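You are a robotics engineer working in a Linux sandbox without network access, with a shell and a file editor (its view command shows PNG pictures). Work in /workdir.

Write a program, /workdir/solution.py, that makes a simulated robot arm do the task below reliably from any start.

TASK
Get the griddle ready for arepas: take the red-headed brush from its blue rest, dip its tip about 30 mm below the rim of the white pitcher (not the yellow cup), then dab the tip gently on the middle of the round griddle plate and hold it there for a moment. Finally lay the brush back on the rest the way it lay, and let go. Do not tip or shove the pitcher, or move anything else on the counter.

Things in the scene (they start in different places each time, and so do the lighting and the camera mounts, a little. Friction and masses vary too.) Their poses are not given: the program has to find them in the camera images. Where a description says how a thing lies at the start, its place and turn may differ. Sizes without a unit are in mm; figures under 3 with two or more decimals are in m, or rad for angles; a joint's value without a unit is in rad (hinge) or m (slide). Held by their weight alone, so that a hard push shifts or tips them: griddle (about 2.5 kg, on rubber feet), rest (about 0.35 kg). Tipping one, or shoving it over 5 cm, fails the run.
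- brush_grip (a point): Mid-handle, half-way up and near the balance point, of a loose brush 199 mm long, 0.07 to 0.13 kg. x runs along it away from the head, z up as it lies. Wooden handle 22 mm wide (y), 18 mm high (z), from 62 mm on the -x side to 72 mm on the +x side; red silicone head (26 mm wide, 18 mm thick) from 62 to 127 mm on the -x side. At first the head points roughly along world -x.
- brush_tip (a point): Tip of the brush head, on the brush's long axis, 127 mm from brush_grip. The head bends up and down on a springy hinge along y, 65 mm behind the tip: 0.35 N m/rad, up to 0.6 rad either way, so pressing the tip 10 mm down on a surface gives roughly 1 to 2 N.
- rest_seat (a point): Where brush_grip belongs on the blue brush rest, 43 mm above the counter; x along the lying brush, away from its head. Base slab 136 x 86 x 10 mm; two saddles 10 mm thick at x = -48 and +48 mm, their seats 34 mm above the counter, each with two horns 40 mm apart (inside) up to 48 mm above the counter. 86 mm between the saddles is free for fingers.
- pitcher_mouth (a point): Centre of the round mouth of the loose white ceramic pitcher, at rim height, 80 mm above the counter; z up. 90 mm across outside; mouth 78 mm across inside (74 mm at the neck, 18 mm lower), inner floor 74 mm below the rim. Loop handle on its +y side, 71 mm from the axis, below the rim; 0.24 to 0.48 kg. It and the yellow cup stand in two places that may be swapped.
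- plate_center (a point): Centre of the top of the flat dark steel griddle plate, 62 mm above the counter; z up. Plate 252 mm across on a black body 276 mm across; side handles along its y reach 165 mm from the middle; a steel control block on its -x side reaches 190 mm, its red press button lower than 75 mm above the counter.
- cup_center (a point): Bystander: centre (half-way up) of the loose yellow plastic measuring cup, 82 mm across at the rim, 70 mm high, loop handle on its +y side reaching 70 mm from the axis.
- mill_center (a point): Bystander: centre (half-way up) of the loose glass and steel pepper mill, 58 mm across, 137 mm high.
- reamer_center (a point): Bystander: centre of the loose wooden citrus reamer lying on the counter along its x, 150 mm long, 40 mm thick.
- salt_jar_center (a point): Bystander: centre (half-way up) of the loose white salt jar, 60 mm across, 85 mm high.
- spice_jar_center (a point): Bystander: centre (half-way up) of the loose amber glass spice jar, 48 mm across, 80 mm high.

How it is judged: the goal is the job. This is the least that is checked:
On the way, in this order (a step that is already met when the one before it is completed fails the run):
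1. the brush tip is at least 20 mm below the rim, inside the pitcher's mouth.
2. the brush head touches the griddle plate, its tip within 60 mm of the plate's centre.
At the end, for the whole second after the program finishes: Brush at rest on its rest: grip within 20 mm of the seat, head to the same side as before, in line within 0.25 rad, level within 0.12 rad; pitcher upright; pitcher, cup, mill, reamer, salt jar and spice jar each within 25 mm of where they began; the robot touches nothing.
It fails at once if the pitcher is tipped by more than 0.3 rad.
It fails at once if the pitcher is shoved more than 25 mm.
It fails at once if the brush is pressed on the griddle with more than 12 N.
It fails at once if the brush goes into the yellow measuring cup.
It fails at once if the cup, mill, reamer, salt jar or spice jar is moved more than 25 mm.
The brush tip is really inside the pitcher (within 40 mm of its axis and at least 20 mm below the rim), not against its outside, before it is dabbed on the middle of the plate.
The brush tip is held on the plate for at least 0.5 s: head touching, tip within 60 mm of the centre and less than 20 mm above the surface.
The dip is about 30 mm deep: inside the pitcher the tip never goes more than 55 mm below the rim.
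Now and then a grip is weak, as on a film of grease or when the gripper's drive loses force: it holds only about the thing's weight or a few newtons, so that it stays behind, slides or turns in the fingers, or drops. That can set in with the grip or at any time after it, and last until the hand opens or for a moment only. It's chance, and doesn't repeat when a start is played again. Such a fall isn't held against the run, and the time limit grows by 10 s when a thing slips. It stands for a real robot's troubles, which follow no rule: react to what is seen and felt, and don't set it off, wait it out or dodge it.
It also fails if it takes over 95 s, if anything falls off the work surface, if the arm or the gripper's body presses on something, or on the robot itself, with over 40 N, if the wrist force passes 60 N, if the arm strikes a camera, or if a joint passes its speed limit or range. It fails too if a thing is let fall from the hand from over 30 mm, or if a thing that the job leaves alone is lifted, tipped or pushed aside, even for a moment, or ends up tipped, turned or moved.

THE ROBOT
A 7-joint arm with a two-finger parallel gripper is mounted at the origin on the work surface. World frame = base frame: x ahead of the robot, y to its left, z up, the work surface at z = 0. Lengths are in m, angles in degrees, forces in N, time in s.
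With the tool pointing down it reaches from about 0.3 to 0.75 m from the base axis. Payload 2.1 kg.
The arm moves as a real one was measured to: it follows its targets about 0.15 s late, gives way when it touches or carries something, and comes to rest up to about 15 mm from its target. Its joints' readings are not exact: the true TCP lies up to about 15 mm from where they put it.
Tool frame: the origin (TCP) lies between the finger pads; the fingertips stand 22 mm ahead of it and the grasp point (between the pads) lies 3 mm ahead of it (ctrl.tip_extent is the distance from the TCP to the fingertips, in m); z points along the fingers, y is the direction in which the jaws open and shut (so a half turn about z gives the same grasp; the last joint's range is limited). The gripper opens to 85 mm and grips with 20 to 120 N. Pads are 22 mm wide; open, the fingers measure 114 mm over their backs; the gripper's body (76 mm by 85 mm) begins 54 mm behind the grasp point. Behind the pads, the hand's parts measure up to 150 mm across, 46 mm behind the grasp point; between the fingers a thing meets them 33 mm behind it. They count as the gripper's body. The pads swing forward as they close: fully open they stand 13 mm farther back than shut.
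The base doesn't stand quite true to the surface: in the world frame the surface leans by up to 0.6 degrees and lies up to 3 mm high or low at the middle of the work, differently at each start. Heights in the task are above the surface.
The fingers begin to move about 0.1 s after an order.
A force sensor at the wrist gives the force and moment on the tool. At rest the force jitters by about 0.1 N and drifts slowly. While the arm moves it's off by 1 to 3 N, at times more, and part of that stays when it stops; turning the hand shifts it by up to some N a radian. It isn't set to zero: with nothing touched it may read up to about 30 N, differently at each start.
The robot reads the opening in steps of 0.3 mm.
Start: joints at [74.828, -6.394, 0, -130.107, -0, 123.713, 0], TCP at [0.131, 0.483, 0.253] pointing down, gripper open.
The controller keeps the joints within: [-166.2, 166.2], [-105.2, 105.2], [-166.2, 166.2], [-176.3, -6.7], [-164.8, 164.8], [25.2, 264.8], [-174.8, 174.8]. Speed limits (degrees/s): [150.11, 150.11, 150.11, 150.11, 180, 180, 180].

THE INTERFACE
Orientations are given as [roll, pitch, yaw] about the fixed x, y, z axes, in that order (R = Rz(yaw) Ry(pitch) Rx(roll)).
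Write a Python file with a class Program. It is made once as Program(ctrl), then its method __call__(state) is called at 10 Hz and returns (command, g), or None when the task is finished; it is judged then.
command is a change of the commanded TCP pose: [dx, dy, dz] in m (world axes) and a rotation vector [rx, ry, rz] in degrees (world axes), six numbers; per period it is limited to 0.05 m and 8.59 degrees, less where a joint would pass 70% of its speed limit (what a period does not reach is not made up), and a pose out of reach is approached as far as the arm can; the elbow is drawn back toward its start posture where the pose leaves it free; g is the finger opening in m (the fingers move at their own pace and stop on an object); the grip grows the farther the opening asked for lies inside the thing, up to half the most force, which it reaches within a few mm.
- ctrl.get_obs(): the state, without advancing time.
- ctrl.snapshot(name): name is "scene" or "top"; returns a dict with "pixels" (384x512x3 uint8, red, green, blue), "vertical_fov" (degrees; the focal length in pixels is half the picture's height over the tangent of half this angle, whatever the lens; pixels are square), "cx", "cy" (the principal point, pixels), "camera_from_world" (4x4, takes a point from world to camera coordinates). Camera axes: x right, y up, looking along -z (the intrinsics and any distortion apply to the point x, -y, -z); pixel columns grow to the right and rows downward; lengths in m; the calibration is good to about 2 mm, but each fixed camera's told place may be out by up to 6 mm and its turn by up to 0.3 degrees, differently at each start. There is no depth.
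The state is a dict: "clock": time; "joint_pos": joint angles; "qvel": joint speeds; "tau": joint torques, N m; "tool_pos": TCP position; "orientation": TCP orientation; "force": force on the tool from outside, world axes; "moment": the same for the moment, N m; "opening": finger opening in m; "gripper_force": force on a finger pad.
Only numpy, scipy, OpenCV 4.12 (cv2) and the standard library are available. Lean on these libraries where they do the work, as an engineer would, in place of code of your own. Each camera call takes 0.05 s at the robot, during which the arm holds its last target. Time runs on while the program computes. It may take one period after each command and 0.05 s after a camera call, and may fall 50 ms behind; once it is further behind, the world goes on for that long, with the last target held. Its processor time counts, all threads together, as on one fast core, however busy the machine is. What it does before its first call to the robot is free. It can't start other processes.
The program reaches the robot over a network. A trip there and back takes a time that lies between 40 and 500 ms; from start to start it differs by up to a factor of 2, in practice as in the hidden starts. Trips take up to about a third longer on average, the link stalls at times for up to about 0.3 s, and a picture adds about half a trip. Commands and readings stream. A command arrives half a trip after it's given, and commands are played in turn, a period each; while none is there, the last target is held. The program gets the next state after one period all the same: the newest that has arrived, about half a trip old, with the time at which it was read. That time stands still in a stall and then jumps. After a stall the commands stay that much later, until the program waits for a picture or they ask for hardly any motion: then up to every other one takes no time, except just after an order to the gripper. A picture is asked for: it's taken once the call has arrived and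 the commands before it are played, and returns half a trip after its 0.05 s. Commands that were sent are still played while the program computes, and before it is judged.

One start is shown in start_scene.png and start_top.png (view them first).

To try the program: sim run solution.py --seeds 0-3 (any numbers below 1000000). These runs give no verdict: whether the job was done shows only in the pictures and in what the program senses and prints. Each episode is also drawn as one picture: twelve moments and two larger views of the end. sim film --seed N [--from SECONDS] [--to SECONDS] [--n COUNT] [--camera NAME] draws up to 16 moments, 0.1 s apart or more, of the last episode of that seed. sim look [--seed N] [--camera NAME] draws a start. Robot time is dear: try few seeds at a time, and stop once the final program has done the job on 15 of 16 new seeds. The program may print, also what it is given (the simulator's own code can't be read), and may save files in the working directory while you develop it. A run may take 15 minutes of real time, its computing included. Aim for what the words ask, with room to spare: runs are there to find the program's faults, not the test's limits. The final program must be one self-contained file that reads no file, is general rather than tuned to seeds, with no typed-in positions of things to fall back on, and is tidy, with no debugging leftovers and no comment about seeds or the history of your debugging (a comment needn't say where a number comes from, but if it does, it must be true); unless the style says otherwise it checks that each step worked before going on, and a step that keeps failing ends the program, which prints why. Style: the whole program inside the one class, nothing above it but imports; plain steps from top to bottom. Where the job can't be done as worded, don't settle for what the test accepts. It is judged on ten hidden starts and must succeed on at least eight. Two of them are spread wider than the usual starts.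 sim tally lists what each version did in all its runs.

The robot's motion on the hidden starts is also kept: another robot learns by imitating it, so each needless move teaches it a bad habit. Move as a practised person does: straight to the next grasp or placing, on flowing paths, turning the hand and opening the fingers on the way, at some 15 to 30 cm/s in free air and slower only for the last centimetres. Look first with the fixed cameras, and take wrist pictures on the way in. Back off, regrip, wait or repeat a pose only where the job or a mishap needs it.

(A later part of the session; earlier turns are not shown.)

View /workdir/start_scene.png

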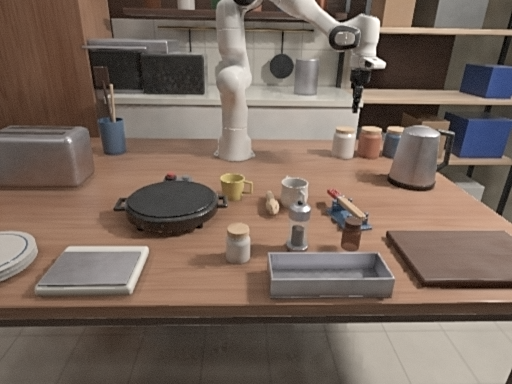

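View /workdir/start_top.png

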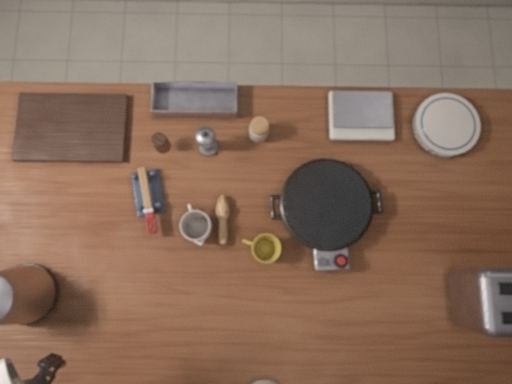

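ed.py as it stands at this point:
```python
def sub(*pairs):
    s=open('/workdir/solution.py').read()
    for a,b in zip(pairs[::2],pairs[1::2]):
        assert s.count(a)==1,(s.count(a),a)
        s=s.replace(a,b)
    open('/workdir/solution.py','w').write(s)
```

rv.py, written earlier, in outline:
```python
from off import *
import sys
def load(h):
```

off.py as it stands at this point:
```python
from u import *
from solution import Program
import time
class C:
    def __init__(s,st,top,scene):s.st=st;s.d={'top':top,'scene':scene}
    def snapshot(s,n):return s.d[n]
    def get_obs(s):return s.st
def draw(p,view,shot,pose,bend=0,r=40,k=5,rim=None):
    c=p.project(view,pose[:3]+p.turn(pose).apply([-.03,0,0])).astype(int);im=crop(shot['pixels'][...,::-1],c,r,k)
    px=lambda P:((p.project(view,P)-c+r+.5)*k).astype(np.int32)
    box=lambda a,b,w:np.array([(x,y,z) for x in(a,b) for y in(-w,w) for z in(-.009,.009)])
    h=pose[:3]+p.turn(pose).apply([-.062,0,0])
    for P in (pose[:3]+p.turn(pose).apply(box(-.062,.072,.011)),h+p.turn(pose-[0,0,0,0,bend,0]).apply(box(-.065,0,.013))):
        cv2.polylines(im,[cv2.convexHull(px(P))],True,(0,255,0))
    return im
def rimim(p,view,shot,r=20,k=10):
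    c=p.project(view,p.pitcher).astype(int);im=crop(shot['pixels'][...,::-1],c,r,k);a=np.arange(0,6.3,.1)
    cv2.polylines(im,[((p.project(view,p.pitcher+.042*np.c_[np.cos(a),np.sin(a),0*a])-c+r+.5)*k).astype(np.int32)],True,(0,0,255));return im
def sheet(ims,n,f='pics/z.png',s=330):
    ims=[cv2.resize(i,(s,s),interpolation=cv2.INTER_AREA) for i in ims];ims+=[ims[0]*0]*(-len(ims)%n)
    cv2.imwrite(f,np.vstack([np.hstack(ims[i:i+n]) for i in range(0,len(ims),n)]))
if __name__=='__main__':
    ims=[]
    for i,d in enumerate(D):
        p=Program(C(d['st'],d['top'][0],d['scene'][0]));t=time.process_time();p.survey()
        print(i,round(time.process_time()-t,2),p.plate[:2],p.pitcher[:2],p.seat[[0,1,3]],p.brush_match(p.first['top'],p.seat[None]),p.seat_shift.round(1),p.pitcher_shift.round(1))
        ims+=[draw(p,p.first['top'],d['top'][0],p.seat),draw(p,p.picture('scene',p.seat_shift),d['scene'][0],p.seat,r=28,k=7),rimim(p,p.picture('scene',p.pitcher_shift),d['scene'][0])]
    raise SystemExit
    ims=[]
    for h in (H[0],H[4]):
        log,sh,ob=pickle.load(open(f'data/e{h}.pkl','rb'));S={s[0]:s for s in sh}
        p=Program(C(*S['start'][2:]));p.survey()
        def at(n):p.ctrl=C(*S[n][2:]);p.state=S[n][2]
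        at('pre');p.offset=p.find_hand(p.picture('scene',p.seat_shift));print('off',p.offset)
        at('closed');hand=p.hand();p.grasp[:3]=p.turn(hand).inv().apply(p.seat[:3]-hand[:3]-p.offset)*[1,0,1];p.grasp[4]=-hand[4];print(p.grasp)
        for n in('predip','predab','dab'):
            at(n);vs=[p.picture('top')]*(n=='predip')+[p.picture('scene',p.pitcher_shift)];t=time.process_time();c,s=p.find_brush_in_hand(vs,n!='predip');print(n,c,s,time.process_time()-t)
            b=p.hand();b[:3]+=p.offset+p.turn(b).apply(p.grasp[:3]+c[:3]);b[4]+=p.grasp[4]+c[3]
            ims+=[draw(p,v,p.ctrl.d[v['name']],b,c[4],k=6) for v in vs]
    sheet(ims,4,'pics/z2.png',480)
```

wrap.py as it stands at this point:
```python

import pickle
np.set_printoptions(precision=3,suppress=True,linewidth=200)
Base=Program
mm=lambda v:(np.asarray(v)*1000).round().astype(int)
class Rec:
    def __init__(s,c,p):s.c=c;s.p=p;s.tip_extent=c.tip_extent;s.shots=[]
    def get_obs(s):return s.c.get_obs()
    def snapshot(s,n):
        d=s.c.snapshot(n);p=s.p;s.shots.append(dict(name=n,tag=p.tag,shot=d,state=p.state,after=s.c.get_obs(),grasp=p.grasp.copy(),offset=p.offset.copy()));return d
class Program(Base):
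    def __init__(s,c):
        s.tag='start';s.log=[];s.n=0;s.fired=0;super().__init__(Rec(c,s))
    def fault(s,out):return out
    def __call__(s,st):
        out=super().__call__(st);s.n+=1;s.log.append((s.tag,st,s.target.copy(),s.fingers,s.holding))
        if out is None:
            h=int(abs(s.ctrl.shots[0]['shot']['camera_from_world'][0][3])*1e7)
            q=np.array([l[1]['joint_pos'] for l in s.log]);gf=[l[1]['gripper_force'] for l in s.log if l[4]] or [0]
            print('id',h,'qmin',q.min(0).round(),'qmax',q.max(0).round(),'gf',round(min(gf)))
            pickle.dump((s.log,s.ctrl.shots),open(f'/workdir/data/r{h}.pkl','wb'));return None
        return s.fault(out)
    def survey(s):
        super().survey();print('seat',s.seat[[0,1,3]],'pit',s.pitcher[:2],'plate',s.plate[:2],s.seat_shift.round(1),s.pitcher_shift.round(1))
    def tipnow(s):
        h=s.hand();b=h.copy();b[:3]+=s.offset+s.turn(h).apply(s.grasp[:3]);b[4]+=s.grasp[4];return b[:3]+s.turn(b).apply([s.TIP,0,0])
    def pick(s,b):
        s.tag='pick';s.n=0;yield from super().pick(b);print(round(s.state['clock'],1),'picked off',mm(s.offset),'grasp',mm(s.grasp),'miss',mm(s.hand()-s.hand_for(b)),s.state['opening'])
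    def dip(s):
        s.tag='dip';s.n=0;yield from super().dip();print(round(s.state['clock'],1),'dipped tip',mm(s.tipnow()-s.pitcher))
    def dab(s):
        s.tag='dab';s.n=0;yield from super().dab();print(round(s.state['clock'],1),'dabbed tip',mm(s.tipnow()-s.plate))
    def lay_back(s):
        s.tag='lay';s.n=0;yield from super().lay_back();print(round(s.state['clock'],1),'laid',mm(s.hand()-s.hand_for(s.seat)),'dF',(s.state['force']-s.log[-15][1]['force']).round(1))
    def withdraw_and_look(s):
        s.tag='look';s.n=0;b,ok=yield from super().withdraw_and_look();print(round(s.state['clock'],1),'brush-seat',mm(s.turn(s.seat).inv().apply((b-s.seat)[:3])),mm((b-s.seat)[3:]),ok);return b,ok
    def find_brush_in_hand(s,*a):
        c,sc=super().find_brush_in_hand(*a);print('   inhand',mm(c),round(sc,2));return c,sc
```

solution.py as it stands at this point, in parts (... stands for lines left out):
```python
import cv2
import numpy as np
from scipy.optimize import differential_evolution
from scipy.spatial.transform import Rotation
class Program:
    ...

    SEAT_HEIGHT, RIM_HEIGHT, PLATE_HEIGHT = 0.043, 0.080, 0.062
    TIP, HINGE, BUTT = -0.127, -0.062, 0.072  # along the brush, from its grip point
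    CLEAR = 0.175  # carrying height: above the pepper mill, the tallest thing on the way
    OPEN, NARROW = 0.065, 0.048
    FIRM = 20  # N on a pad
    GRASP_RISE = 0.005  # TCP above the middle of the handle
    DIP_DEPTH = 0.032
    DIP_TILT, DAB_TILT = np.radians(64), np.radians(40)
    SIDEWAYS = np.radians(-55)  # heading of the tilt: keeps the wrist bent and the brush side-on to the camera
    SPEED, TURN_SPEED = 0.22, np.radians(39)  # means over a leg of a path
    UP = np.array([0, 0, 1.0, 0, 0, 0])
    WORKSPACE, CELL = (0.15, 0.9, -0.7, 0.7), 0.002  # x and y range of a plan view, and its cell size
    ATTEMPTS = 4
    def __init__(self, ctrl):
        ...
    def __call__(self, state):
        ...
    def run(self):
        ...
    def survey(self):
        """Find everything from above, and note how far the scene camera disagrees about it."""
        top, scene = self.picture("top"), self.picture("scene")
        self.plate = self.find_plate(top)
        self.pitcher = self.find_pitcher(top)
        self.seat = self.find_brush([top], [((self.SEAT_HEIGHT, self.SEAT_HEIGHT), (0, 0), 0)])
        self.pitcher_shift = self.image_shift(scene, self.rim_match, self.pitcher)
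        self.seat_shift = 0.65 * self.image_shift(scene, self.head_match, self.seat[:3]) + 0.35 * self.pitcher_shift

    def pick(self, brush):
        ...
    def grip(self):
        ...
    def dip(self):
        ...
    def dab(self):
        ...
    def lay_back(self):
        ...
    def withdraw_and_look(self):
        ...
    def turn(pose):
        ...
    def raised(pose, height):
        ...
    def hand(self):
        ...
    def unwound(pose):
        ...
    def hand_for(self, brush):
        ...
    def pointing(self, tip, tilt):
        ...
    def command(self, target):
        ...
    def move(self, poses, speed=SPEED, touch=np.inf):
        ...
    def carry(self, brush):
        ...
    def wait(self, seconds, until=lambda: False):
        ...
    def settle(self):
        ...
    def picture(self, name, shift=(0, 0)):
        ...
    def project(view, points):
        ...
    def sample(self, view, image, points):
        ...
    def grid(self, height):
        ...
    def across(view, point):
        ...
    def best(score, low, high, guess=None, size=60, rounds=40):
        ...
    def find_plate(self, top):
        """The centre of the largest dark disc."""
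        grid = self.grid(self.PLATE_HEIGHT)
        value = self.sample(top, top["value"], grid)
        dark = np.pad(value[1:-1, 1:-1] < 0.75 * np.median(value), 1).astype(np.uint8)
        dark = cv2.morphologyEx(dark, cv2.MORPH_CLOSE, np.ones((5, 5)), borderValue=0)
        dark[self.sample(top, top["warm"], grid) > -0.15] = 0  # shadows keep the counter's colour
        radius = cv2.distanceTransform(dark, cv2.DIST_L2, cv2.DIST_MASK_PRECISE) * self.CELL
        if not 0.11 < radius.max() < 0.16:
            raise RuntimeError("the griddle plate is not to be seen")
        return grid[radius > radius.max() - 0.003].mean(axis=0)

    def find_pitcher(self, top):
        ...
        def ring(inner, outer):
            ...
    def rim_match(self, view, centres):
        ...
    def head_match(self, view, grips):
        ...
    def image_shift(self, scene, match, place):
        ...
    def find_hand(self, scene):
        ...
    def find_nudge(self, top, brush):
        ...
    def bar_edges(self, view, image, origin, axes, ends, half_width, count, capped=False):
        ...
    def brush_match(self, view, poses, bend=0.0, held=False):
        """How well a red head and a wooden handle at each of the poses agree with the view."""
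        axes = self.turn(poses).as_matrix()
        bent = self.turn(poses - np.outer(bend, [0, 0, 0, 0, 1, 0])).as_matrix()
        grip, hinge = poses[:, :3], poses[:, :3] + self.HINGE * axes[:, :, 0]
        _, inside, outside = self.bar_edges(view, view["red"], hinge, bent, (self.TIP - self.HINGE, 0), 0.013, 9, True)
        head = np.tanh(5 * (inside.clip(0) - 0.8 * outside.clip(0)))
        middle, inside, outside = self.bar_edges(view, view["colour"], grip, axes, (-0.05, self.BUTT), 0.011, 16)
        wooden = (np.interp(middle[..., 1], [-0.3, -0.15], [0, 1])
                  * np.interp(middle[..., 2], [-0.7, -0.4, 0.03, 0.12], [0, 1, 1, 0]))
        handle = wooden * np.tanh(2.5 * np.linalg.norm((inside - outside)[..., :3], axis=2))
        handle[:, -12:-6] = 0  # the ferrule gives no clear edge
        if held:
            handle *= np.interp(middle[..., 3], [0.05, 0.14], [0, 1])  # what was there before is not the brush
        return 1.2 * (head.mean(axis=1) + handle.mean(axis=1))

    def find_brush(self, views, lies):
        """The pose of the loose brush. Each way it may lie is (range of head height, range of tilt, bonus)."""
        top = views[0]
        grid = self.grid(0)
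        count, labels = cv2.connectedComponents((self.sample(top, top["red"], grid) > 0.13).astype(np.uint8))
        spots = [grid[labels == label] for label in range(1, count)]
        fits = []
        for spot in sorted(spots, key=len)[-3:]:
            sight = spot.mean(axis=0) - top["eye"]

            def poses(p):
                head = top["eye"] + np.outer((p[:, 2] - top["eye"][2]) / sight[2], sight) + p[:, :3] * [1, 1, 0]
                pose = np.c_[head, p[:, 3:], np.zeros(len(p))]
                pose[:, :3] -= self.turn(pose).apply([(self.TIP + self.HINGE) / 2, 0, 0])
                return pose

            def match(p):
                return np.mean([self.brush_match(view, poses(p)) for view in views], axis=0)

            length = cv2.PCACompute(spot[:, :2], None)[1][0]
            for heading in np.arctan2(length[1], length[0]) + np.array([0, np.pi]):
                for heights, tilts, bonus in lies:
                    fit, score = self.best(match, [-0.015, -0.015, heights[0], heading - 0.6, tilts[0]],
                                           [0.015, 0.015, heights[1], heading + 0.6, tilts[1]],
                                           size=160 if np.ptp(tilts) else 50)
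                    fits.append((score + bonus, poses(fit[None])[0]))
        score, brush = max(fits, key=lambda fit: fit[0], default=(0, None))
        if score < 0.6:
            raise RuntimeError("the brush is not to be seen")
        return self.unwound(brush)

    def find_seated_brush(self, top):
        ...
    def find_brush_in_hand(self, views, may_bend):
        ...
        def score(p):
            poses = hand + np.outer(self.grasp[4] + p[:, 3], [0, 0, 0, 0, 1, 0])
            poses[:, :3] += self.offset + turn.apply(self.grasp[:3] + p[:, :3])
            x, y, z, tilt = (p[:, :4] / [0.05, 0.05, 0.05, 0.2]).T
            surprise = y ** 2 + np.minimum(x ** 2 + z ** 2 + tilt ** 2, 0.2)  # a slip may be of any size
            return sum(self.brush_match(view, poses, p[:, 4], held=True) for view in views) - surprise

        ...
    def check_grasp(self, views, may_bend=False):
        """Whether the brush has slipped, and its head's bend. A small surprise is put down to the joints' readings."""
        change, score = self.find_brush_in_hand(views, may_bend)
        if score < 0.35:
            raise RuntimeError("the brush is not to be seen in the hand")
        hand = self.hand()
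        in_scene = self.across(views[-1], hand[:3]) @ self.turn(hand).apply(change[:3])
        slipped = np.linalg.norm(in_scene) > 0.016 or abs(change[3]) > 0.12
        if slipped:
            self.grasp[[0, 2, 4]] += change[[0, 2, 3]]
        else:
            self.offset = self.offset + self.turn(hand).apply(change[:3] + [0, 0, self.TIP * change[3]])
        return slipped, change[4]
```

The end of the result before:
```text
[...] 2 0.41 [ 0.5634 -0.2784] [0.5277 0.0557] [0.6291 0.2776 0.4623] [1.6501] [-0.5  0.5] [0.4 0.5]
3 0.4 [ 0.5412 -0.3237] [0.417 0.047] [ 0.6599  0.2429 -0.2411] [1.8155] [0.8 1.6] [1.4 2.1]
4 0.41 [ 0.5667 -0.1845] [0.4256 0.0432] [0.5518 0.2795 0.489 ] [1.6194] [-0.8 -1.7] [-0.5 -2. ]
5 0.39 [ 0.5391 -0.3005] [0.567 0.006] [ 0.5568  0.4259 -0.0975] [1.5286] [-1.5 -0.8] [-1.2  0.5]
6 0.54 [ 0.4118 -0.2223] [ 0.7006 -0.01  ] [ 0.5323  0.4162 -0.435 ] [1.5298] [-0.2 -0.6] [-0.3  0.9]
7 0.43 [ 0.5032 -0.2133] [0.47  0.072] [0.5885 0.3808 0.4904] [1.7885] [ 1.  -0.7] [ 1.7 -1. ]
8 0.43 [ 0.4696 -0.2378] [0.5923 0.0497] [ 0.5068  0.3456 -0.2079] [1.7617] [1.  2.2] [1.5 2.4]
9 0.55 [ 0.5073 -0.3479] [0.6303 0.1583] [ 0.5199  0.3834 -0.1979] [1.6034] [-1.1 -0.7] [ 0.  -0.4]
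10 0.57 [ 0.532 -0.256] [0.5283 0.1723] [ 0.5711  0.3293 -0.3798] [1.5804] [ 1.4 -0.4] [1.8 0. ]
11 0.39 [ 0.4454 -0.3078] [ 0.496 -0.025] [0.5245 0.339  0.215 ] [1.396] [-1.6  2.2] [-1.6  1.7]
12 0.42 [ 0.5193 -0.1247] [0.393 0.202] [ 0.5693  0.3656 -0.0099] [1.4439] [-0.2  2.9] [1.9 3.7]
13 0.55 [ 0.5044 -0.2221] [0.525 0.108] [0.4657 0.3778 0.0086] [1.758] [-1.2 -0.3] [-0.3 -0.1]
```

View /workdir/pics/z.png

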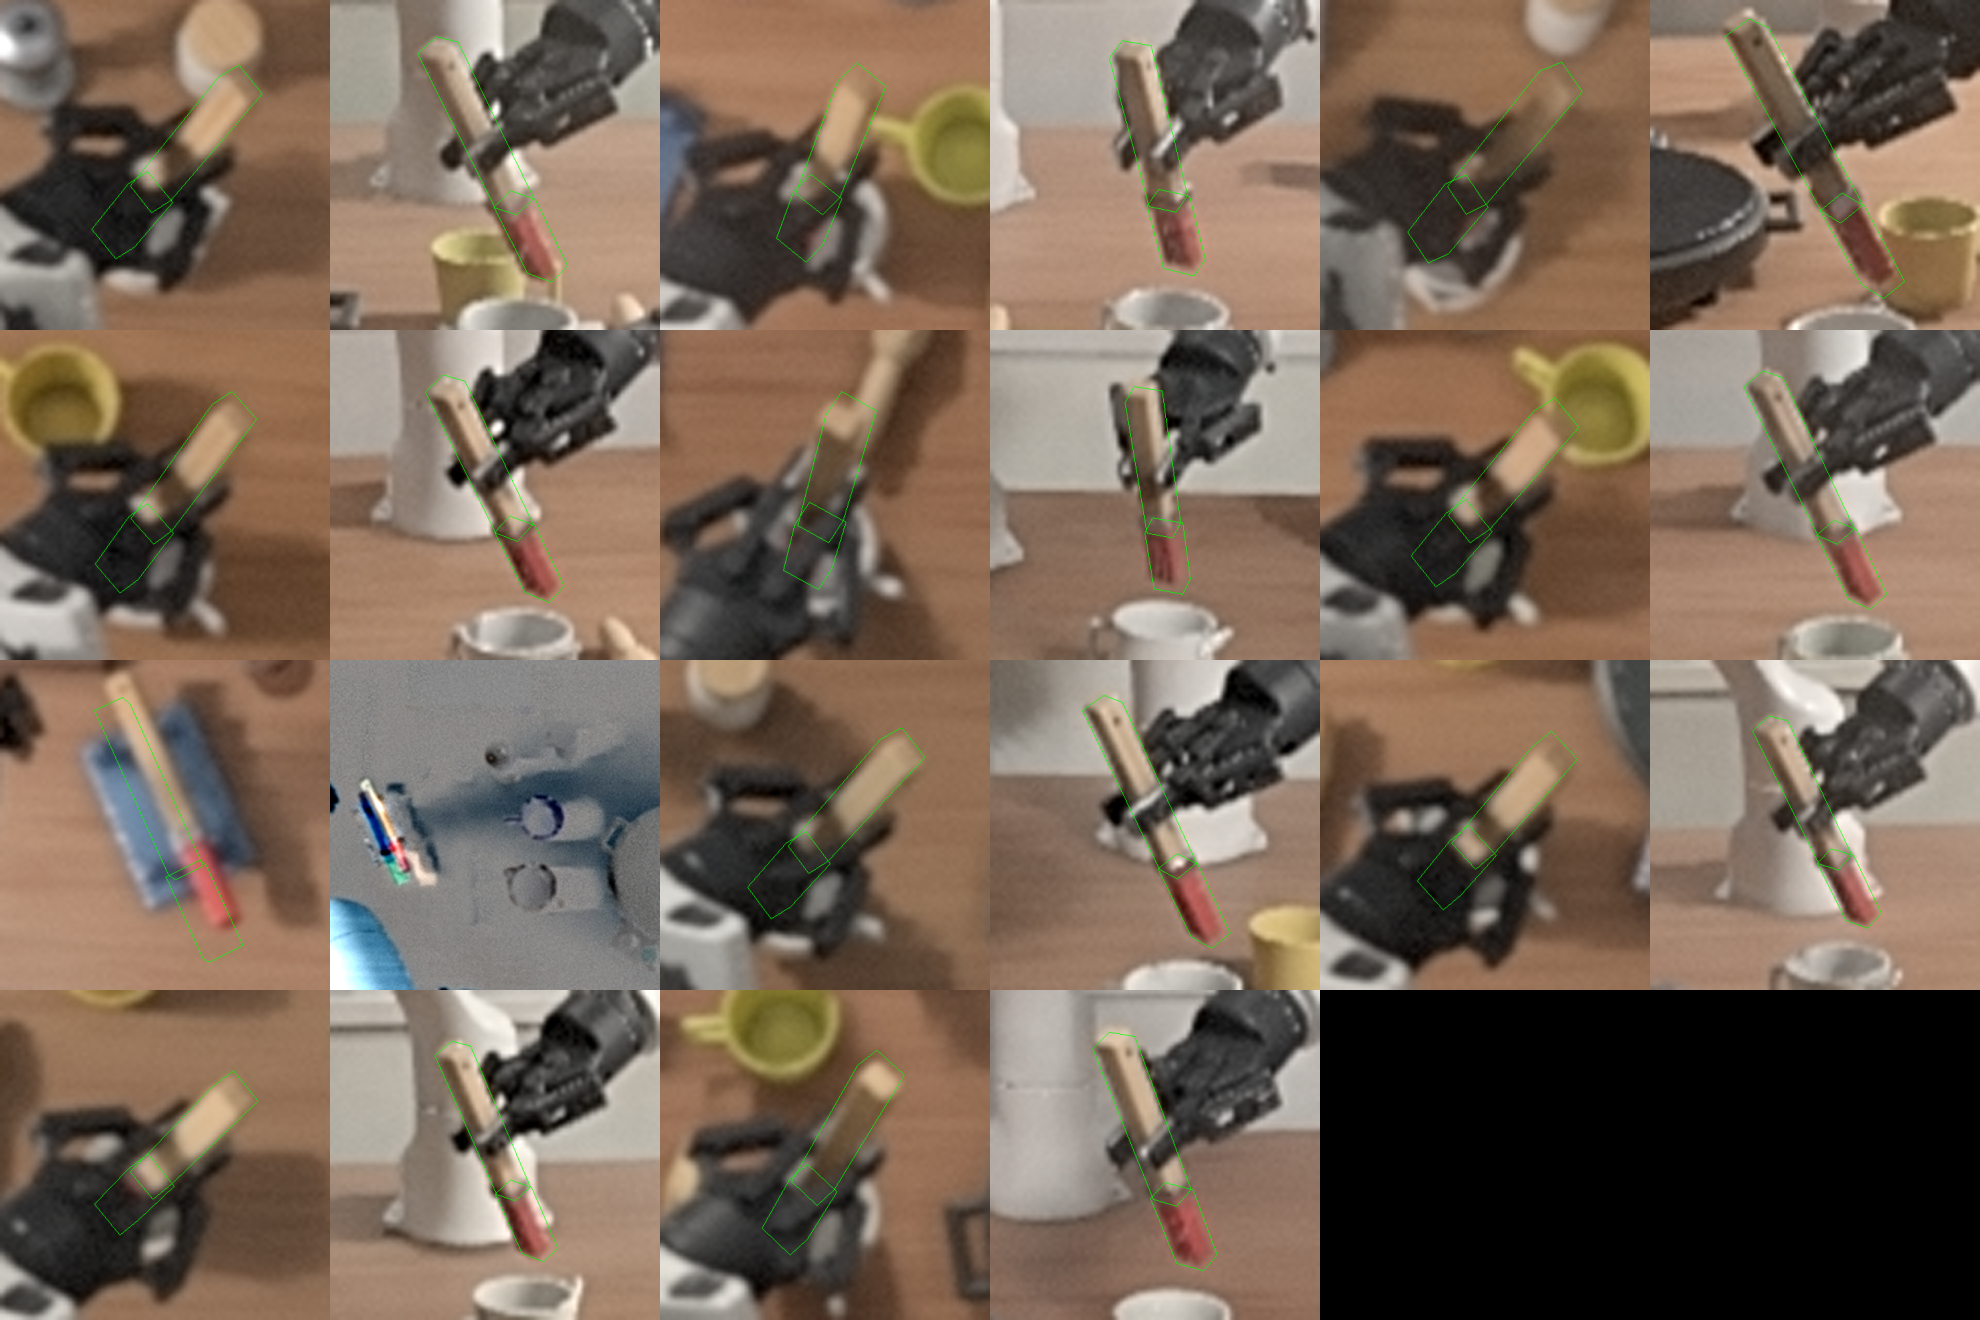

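```bash
cd /workdir; python3 - <<'E'
from ed import sub
sub('1.2 * (head.mean(axis=1) + handle.mean(axis=1))','head.mean(axis=1) + handle.mean(axis=1)','[0.05, 0.05, 0.05, 0.2]','[0.055, 0.055, 0.055, 0.22]','tilt ** 2, 0.2)','tilt ** 2, 0.17)',
'score < 0.35','score < 0.3','if score < 0.6:','if score < 0.5:','DIP_DEPTH = 0.032','DIP_DEPTH = 0.034')
E
mkdir -p looks; for s in $(seq 100 159); do f=$(sim look --seed $s --camera top | grep -oP '/work\S+'); cp $f looks/$s.png; done
cat > v3.py <<'E'
from off import *
ims=[];R=[]
for f in sorted(glob.glob('looks/*.png')):
    sh=dict(D[3]['top'][0]);sh['pixels']=cv2.imread(f)[...,::-1].copy();p=Program(C(D[0]['st'],sh,D[0]['scene'][0]))
    try:p.survey()
    except RuntimeError as e:print(f,e);continue
    t=p.first['top'];im=sh['pixels'][...,::-1].copy();P=lambda x:tuple(p.project(t,x).round().astype(int).tolist())
    cv2.circle(im,P(p.plate),3,(0,255,0),-1);cv2.circle(im,P(p.pitcher),3,(0,0,255),-1);cv2.line(im,*[P(p.seat[:3]+p.turn(p.seat).apply([x,0,0])) for x in(-.127,.072)],(0,255,0))
    ims.append(cv2.resize(im[90:300,70:460],(325,175),interpolation=cv2.INTER_AREA));R.append(np.r_[p.seat[[0,1,3]],p.pitcher[:2],p.plate[:2],p.brush_match(t,p.seat[None])])
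print(np.min(R,0),np.max(R,0),sep='\n');ims+=[ims[0]*0]*(-len(ims)%6)
cv2.imwrite('pics/z.png',np.vstack([np.hstack(ims[i:i+6]) for i in range(0,len(ims),6)]))
E
python3 v3.py
```

View /workdir/pics/z.png

```text
looks/121.png the griddle plate is not to be seen
[ 0.4036  0.1844 -0.373   0.3517 -0.0594  0.4028 -0.4027  0.8833]
[ 0.6608  0.4574  0.5932  0.688   0.2197  0.606  -0.0734  1.513 ]
```

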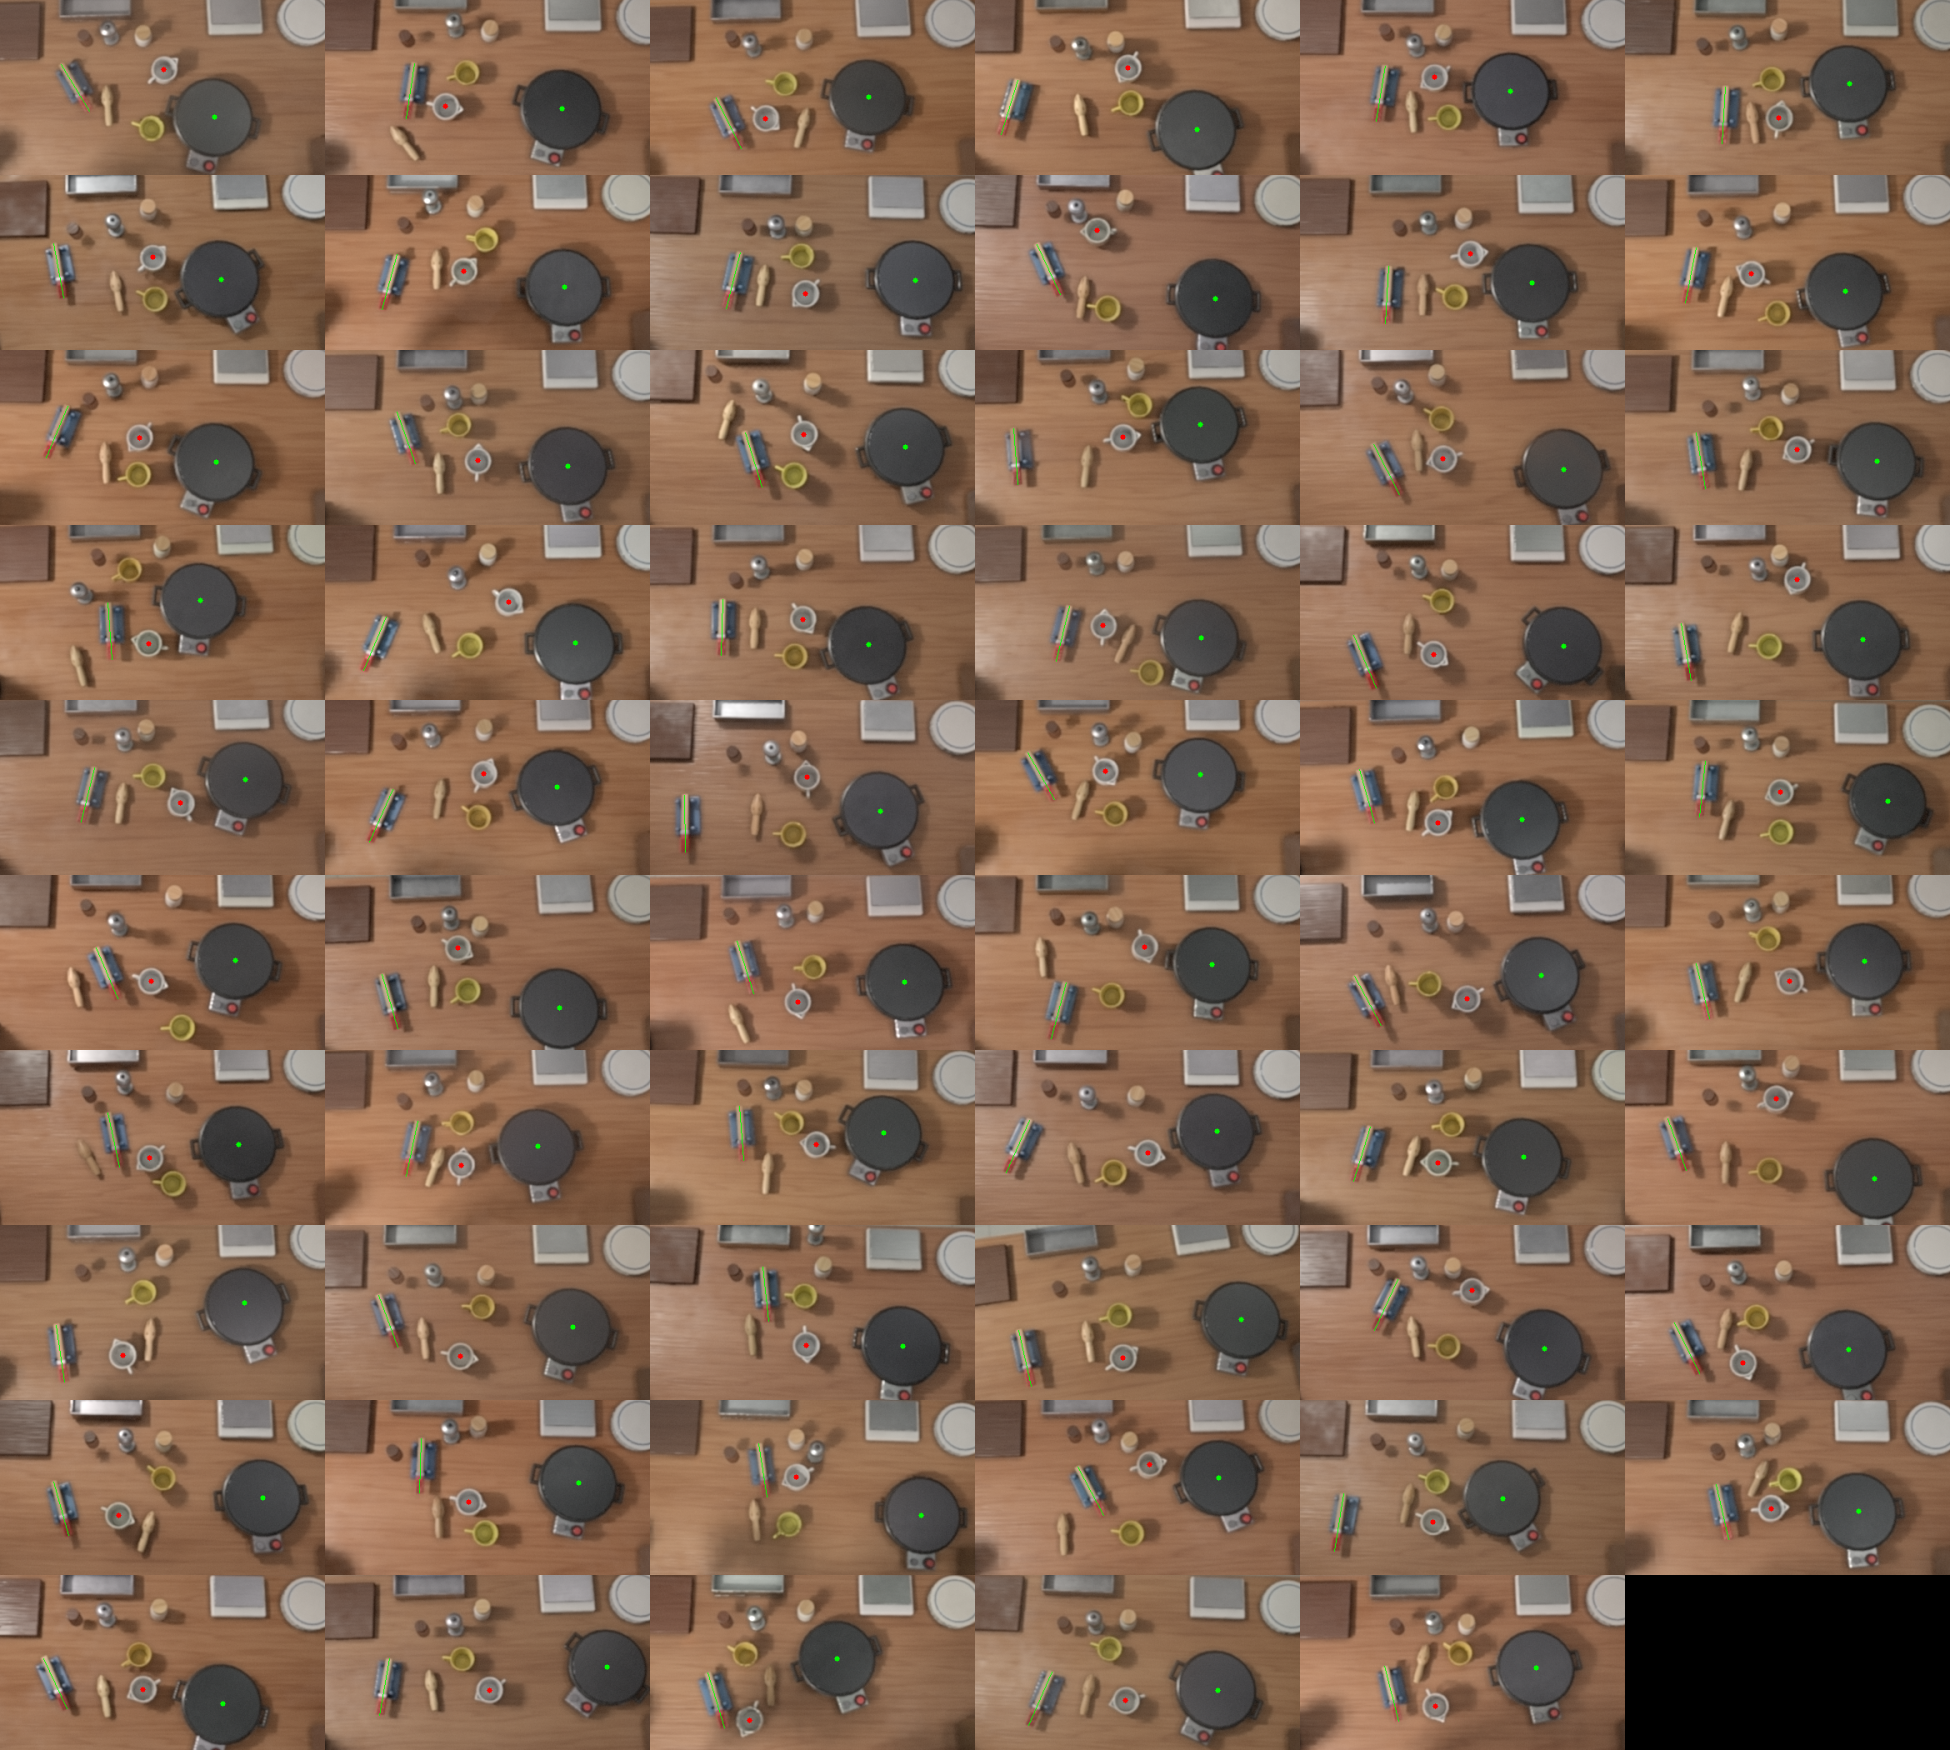

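```bash
cd /workdir; python3 - <<'E'
from ed import sub
s=open('solution.py').read()
cut=lambda a,b:s[s.index(a):s.index(b)]
sub(cut('        """The centre of the largest dark disc','        if not 0.11 < radius'),'''        """The centre of the largest colourless disc."""
        grid = self.grid(self.PLATE_HEIGHT)
        grey = self.sample(top, cv2.medianBlur(top["warm"], 5), grid) < -0.15
        grey = np.pad(grey[1:-1, 1:-1], 1).astype(np.uint8)
        radius = cv2.distanceTransform(grey, cv2.DIST_L2, cv2.DIST_MASK_PRECISE) * self.CELL
''','''        self.seat_shift = 0.65 * self.image_shift(scene, self.head_match, self.seat[:3]) + 0.35 * self.pitcher_shift
''','''        by_head = self.image_shift(scene, self.head_match, self.seat[:3])  # the head is small: trust it in part
        self.seat_shift = self.pitcher_shift + np.clip(0.65 * (by_head - self.pitcher_shift), -2.5, 2.5)
''')
from off import *
o=[]
for f in sorted(glob.glob('looks/*.png')):
    sh=dict(D[3]['top'][0]);sh['pixels']=cv2.imread(f)[...,::-1].copy();p=Program(C(D[0]['st'],sh,None));t=p.picture('top');c=p.find_plate(t)
    o.append([c[0],c[1],p.sample(t,t['warm'],c[None,None])[0,0],p.sample(t,t['value'],c[None,None])[0,0]/np.median(t['value'])])
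print(o[21],np.min(o,0),np.max(o,0))
E
python3 v3.py
python3 - <<'E'
w=open('wrap.py').read()
open('wrap_depth.py','w').write(w.replace("mm(s.tipnow()-s.pitcher))","mm(s.tipnow()-s.pitcher));s.tag='bottom';s.picture('scene');print('bottom',mm(s.tipnow()-s.pitcher))"))
E
cat solution.py wrap_depth.py > dev.py; sim run dev.py --seeds 118,121,151,157,12 | tee o.txt; python3 - <<'E'
from rv import *
import re
ims=[]
for h in re.findall(r'    id (\d+)',open('o.txt').read()):
    a=replay(h);p,log,sh=load(h);s=[s for s in sh if s['tag']=='bottom'][0]
    ims+=a[:2]+[crop(s['shot']['pixels'][...,::-1],proj(s['shot'],p.pitcher+[0,-.02,.04]),40,6),a[2]]+a[-2:]
sheet(ims,6)
E
```

View /workdir/pics/z.png

```text
[np.float64(0.44030769230769234), np.float64(-0.29799999999999993), np.float32(-0.47901002), np.float32(0.7499566)] [ 0.4027 -0.402  -0.5192  0.3844] [ 0.6052 -0.073  -0.3741  0.75  ]
[ 0.4036  0.1844 -0.373   0.3517 -0.0594  0.4027 -0.402   0.8833]
[ 0.6608  0.4574  0.5932  0.688   0.2197  0.6052 -0.073   1.513 ]
seed 118: ran (30.42 s, 1.07 s of it while the program computed)
  peaks (forces smoothed over 0.04 s; joint_speed as a share of its limit): {'wrist_N': 6.04, 'joint_speed': 0.55}
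  printed:
    seat [0.522 0.206 0.053] pit [0.444 0.071] plate [ 0.586 -0.109] [-2.1  0.7] [-1.7  1.1]
    6.9 picked off [-1  5  5] grasp [ 0  0 -7  0  3  0] miss [0 0 0 0 0 3] 0.021357
       inhand [ -8  -3   6 -25   0] 1.76
    13.3 dipped tip [-10   5 -32]
    bottom [ -7   5 -33]
       inhand [  1  -1  -1 -17  61] 1.09
       inhand [  0   0  -2 -18 207] 1.1
    20.4 dabbed tip [ -1  -3 -15]
    26.5 laid [-1  0  0 -1  1  1] dF [-1.1 -0.1  3.6]
    28.9 brush-seat [-1  3  0] [-7  0  0] True
    Done: dipped, dabbed, and the brush is back on its rest.
    id 869943 qmin [  -1.  -18.  -18. -154.  -94.  121.   -0.] qmax [  75.   24.   17. -116.    5.  150.  149.] gf 0
seed 121: ran (29.8 s, 0.86 s of it while the program computed)
  peaks (forces smoothed over 0.04 s; joint_speed as a share of its limit): {'wrist_N': 4.95, 'joint_speed': 0.56}
  printed:
    seat [0.608 0.24  0.239] pit [ 0.422 -0.003] plate [ 0.452 -0.322] [3.2 1.2] [3.4 1.2]
    7.1 picked off [-3  7  4] grasp [ 1  0 -7  0  2  0] miss [-2  7  0  4  0  8] 0.021357
       inhand [  3 -11   3  -9   0] 1.78
    13.4 dipped tip [ -9   4 -29]
    bottom [ -6   5 -33]
       inhand [ -3   4  -2  -3 368] 1.14
    19.3 dabbed tip [  2  -4 -12]
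    25.9 laid [-2 -2  0  4  0 -9] dF [-0.6  0.2  1.6]
    28.3 brush-seat [-1 -5  0] [-14   0   0] True
    Done: dipped, dabbed, and the brush is back on its rest.
    id 437924 qmin [ -21.  -22.  -18. -158.  -93.  120.   -0.] qmax [ 75.  36.  14. -96.   7. 149. 151.] gf 0
seed 151: ran (29.99 s, 0.77 s of it while the program computed)
  peaks (forces smoothed over 0.04 s; joint_speed as a share of its limit): {'wrist_N': 4.86, 'joint_speed': 0.59}
  printed:
    seat [0.659 0.187 0.184] pit [0.604 0.06 ] plate [ 0.487 -0.381] [-1.   2.4] [-0.7  2.6]
    7.4 picked off [-3 13  8] grasp [ 1  0 -7  0  2  0] miss [-1  5  0  6  0  4] 0.021357
       inhand [-3 -7  1 32  0] 1.42
    13.6 dipped tip [-10   6 -31]
    bottom [ -7   6 -32]
       inhand [  1   2   4   2 284] 0.99
    20.2 dabbed tip [-1 -1 -5]
    26.0 laid [ -2  -3  12 -23   4   3] dF [-2.6 -0.6  7.3]
    28.5 brush-seat [ 0 -3  0] [0 0 0] True
    Done: dipped, dabbed, and the brush is back on its rest.
    id 345394 qmin [ -17.   -6.  -28. -133.  -89.  121.   -0.] qmax [ 75.  41.  13. -86.   8. 152. 140.] gf 0
seed 157: ran (30.03 s, 0.92 s of it while the program computed)
  peaks (forces smoothed over 0.04 s; joint_speed as a share of its limit): {'wrist_N': 5.2, 'joint_speed': 0.54}
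  printed:
    seat [0.472 0.319 0.337] pit [0.376 0.189] plate [ 0.589 -0.11 ] [0.3 0.8] [1.3 0.2]
    6.2 picked off [-5 -1  9] grasp [ 1  0 -7  0  2  0] miss [-1  3  0 -1  0  4] 0.021357
       inhand [-6 -5  2 17  0] 1.83
    12.3 dipped tip [-11   4 -29]
    bottom [ -7   5 -33]
       inhand [-7  3  5 -4 92] 1.05
       inhand [  0   0  -1 -12 409] 1.06
    19.7 dabbed tip [ -2  -1 -14]
    26.2 laid [ 0 -1  0  2  4 -4] dF [-1.4  0.3  4. ]
    28.5 brush-seat [ 1 -1  0] [-3  0  0] True
    Done: dipped, dabbed, and the brush is back on its rest.
    id 260256 qmin [   6.  -15.  -19. -149.  -73.  107.   -0.] qmax [  75.   26.   18. -112.    4.  151.  149.] gf 0
seed 12: ran (27.92 s, 0.71 s of it while the program computed)
  peaks (forces smoothed over 0.04 s; joint_speed as a share of its limit): {'wrist_N': 5.9, 'joint_speed': 0.51}
  printed:
    seat [ 0.569  0.366 -0.01 ] pit [0.393 0.202] plate [ 0.522 -0.119] [-0.   2.9] [2.5 3.7]
    6.2 picked off [0 9 0] grasp [ 2  0 -7  0  4  0] miss [ 0  9  0 -2  0  2] 0.021018
       inhand [  3  -9  -3 -12   0] 1.56
    12.1 dipped tip [ -7   0 -30]
    bottom [ -5   1 -30]
       inhand [  0   2   2  11 268] 1.23
    17.9 dabbed tip [ 1 -1 -8]
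    24.2 laid [ 0 -1  0  2  3 -3] dF [ 0.5 -0.3  2.5]
    26.5 brush-seat [ 1 -1  0] [-5  0  0] True
    Done: dipped, dabbed, and the brush is back on its rest.
    id 376805 qmin [   0.  -17.  -25. -147.  -73.  107.   -0.] qmax [ 75.  39.  12. -84.   7. 150. 148.] gf 0
seed 12 drawn, picture: /workdir/pics/film_35_12.png
seed 118 drawn, picture: /workdir/pics/film_35_118.png
seed 121 drawn, picture: /workdir/pics/film_35_121.png
seed 151 drawn, picture: /workdir/pics/film_35_151.png
seed 157 drawn, picture: /workdir/pics/film_35_157.png
5 run
869943 dip [ -8.  -3.   6. -25.   0.] 1.76
869943 dab [  1.  -1.  -1. -17.  61.] 1.09
869943 dab [ -0.  -0.  -2. -18. 207.] 1.1
437924 dip [  3. -11.   3.  -9.   0.] 1.78
437924 dab [ -3.   4.  -2.  -3. 368.] 1.14
345394 dip [-3. -7.  1. 32.  0.] 1.42
345394 dab [  1.   2.   4.   2. 284.] 0.99
260256 dip [-6. -5.  2. 17.  0.] 1.83
260256 dab [-7.  3.  5. -4. 92.] 1.05
260256 dab [ -0.  -0.  -1. -12. 409.] 1.06
376805 dip [  3.  -9.  -3. -12.   0.] 1.56
376805 dab [  0.   2.   2.  11. 268.] 1.23
```

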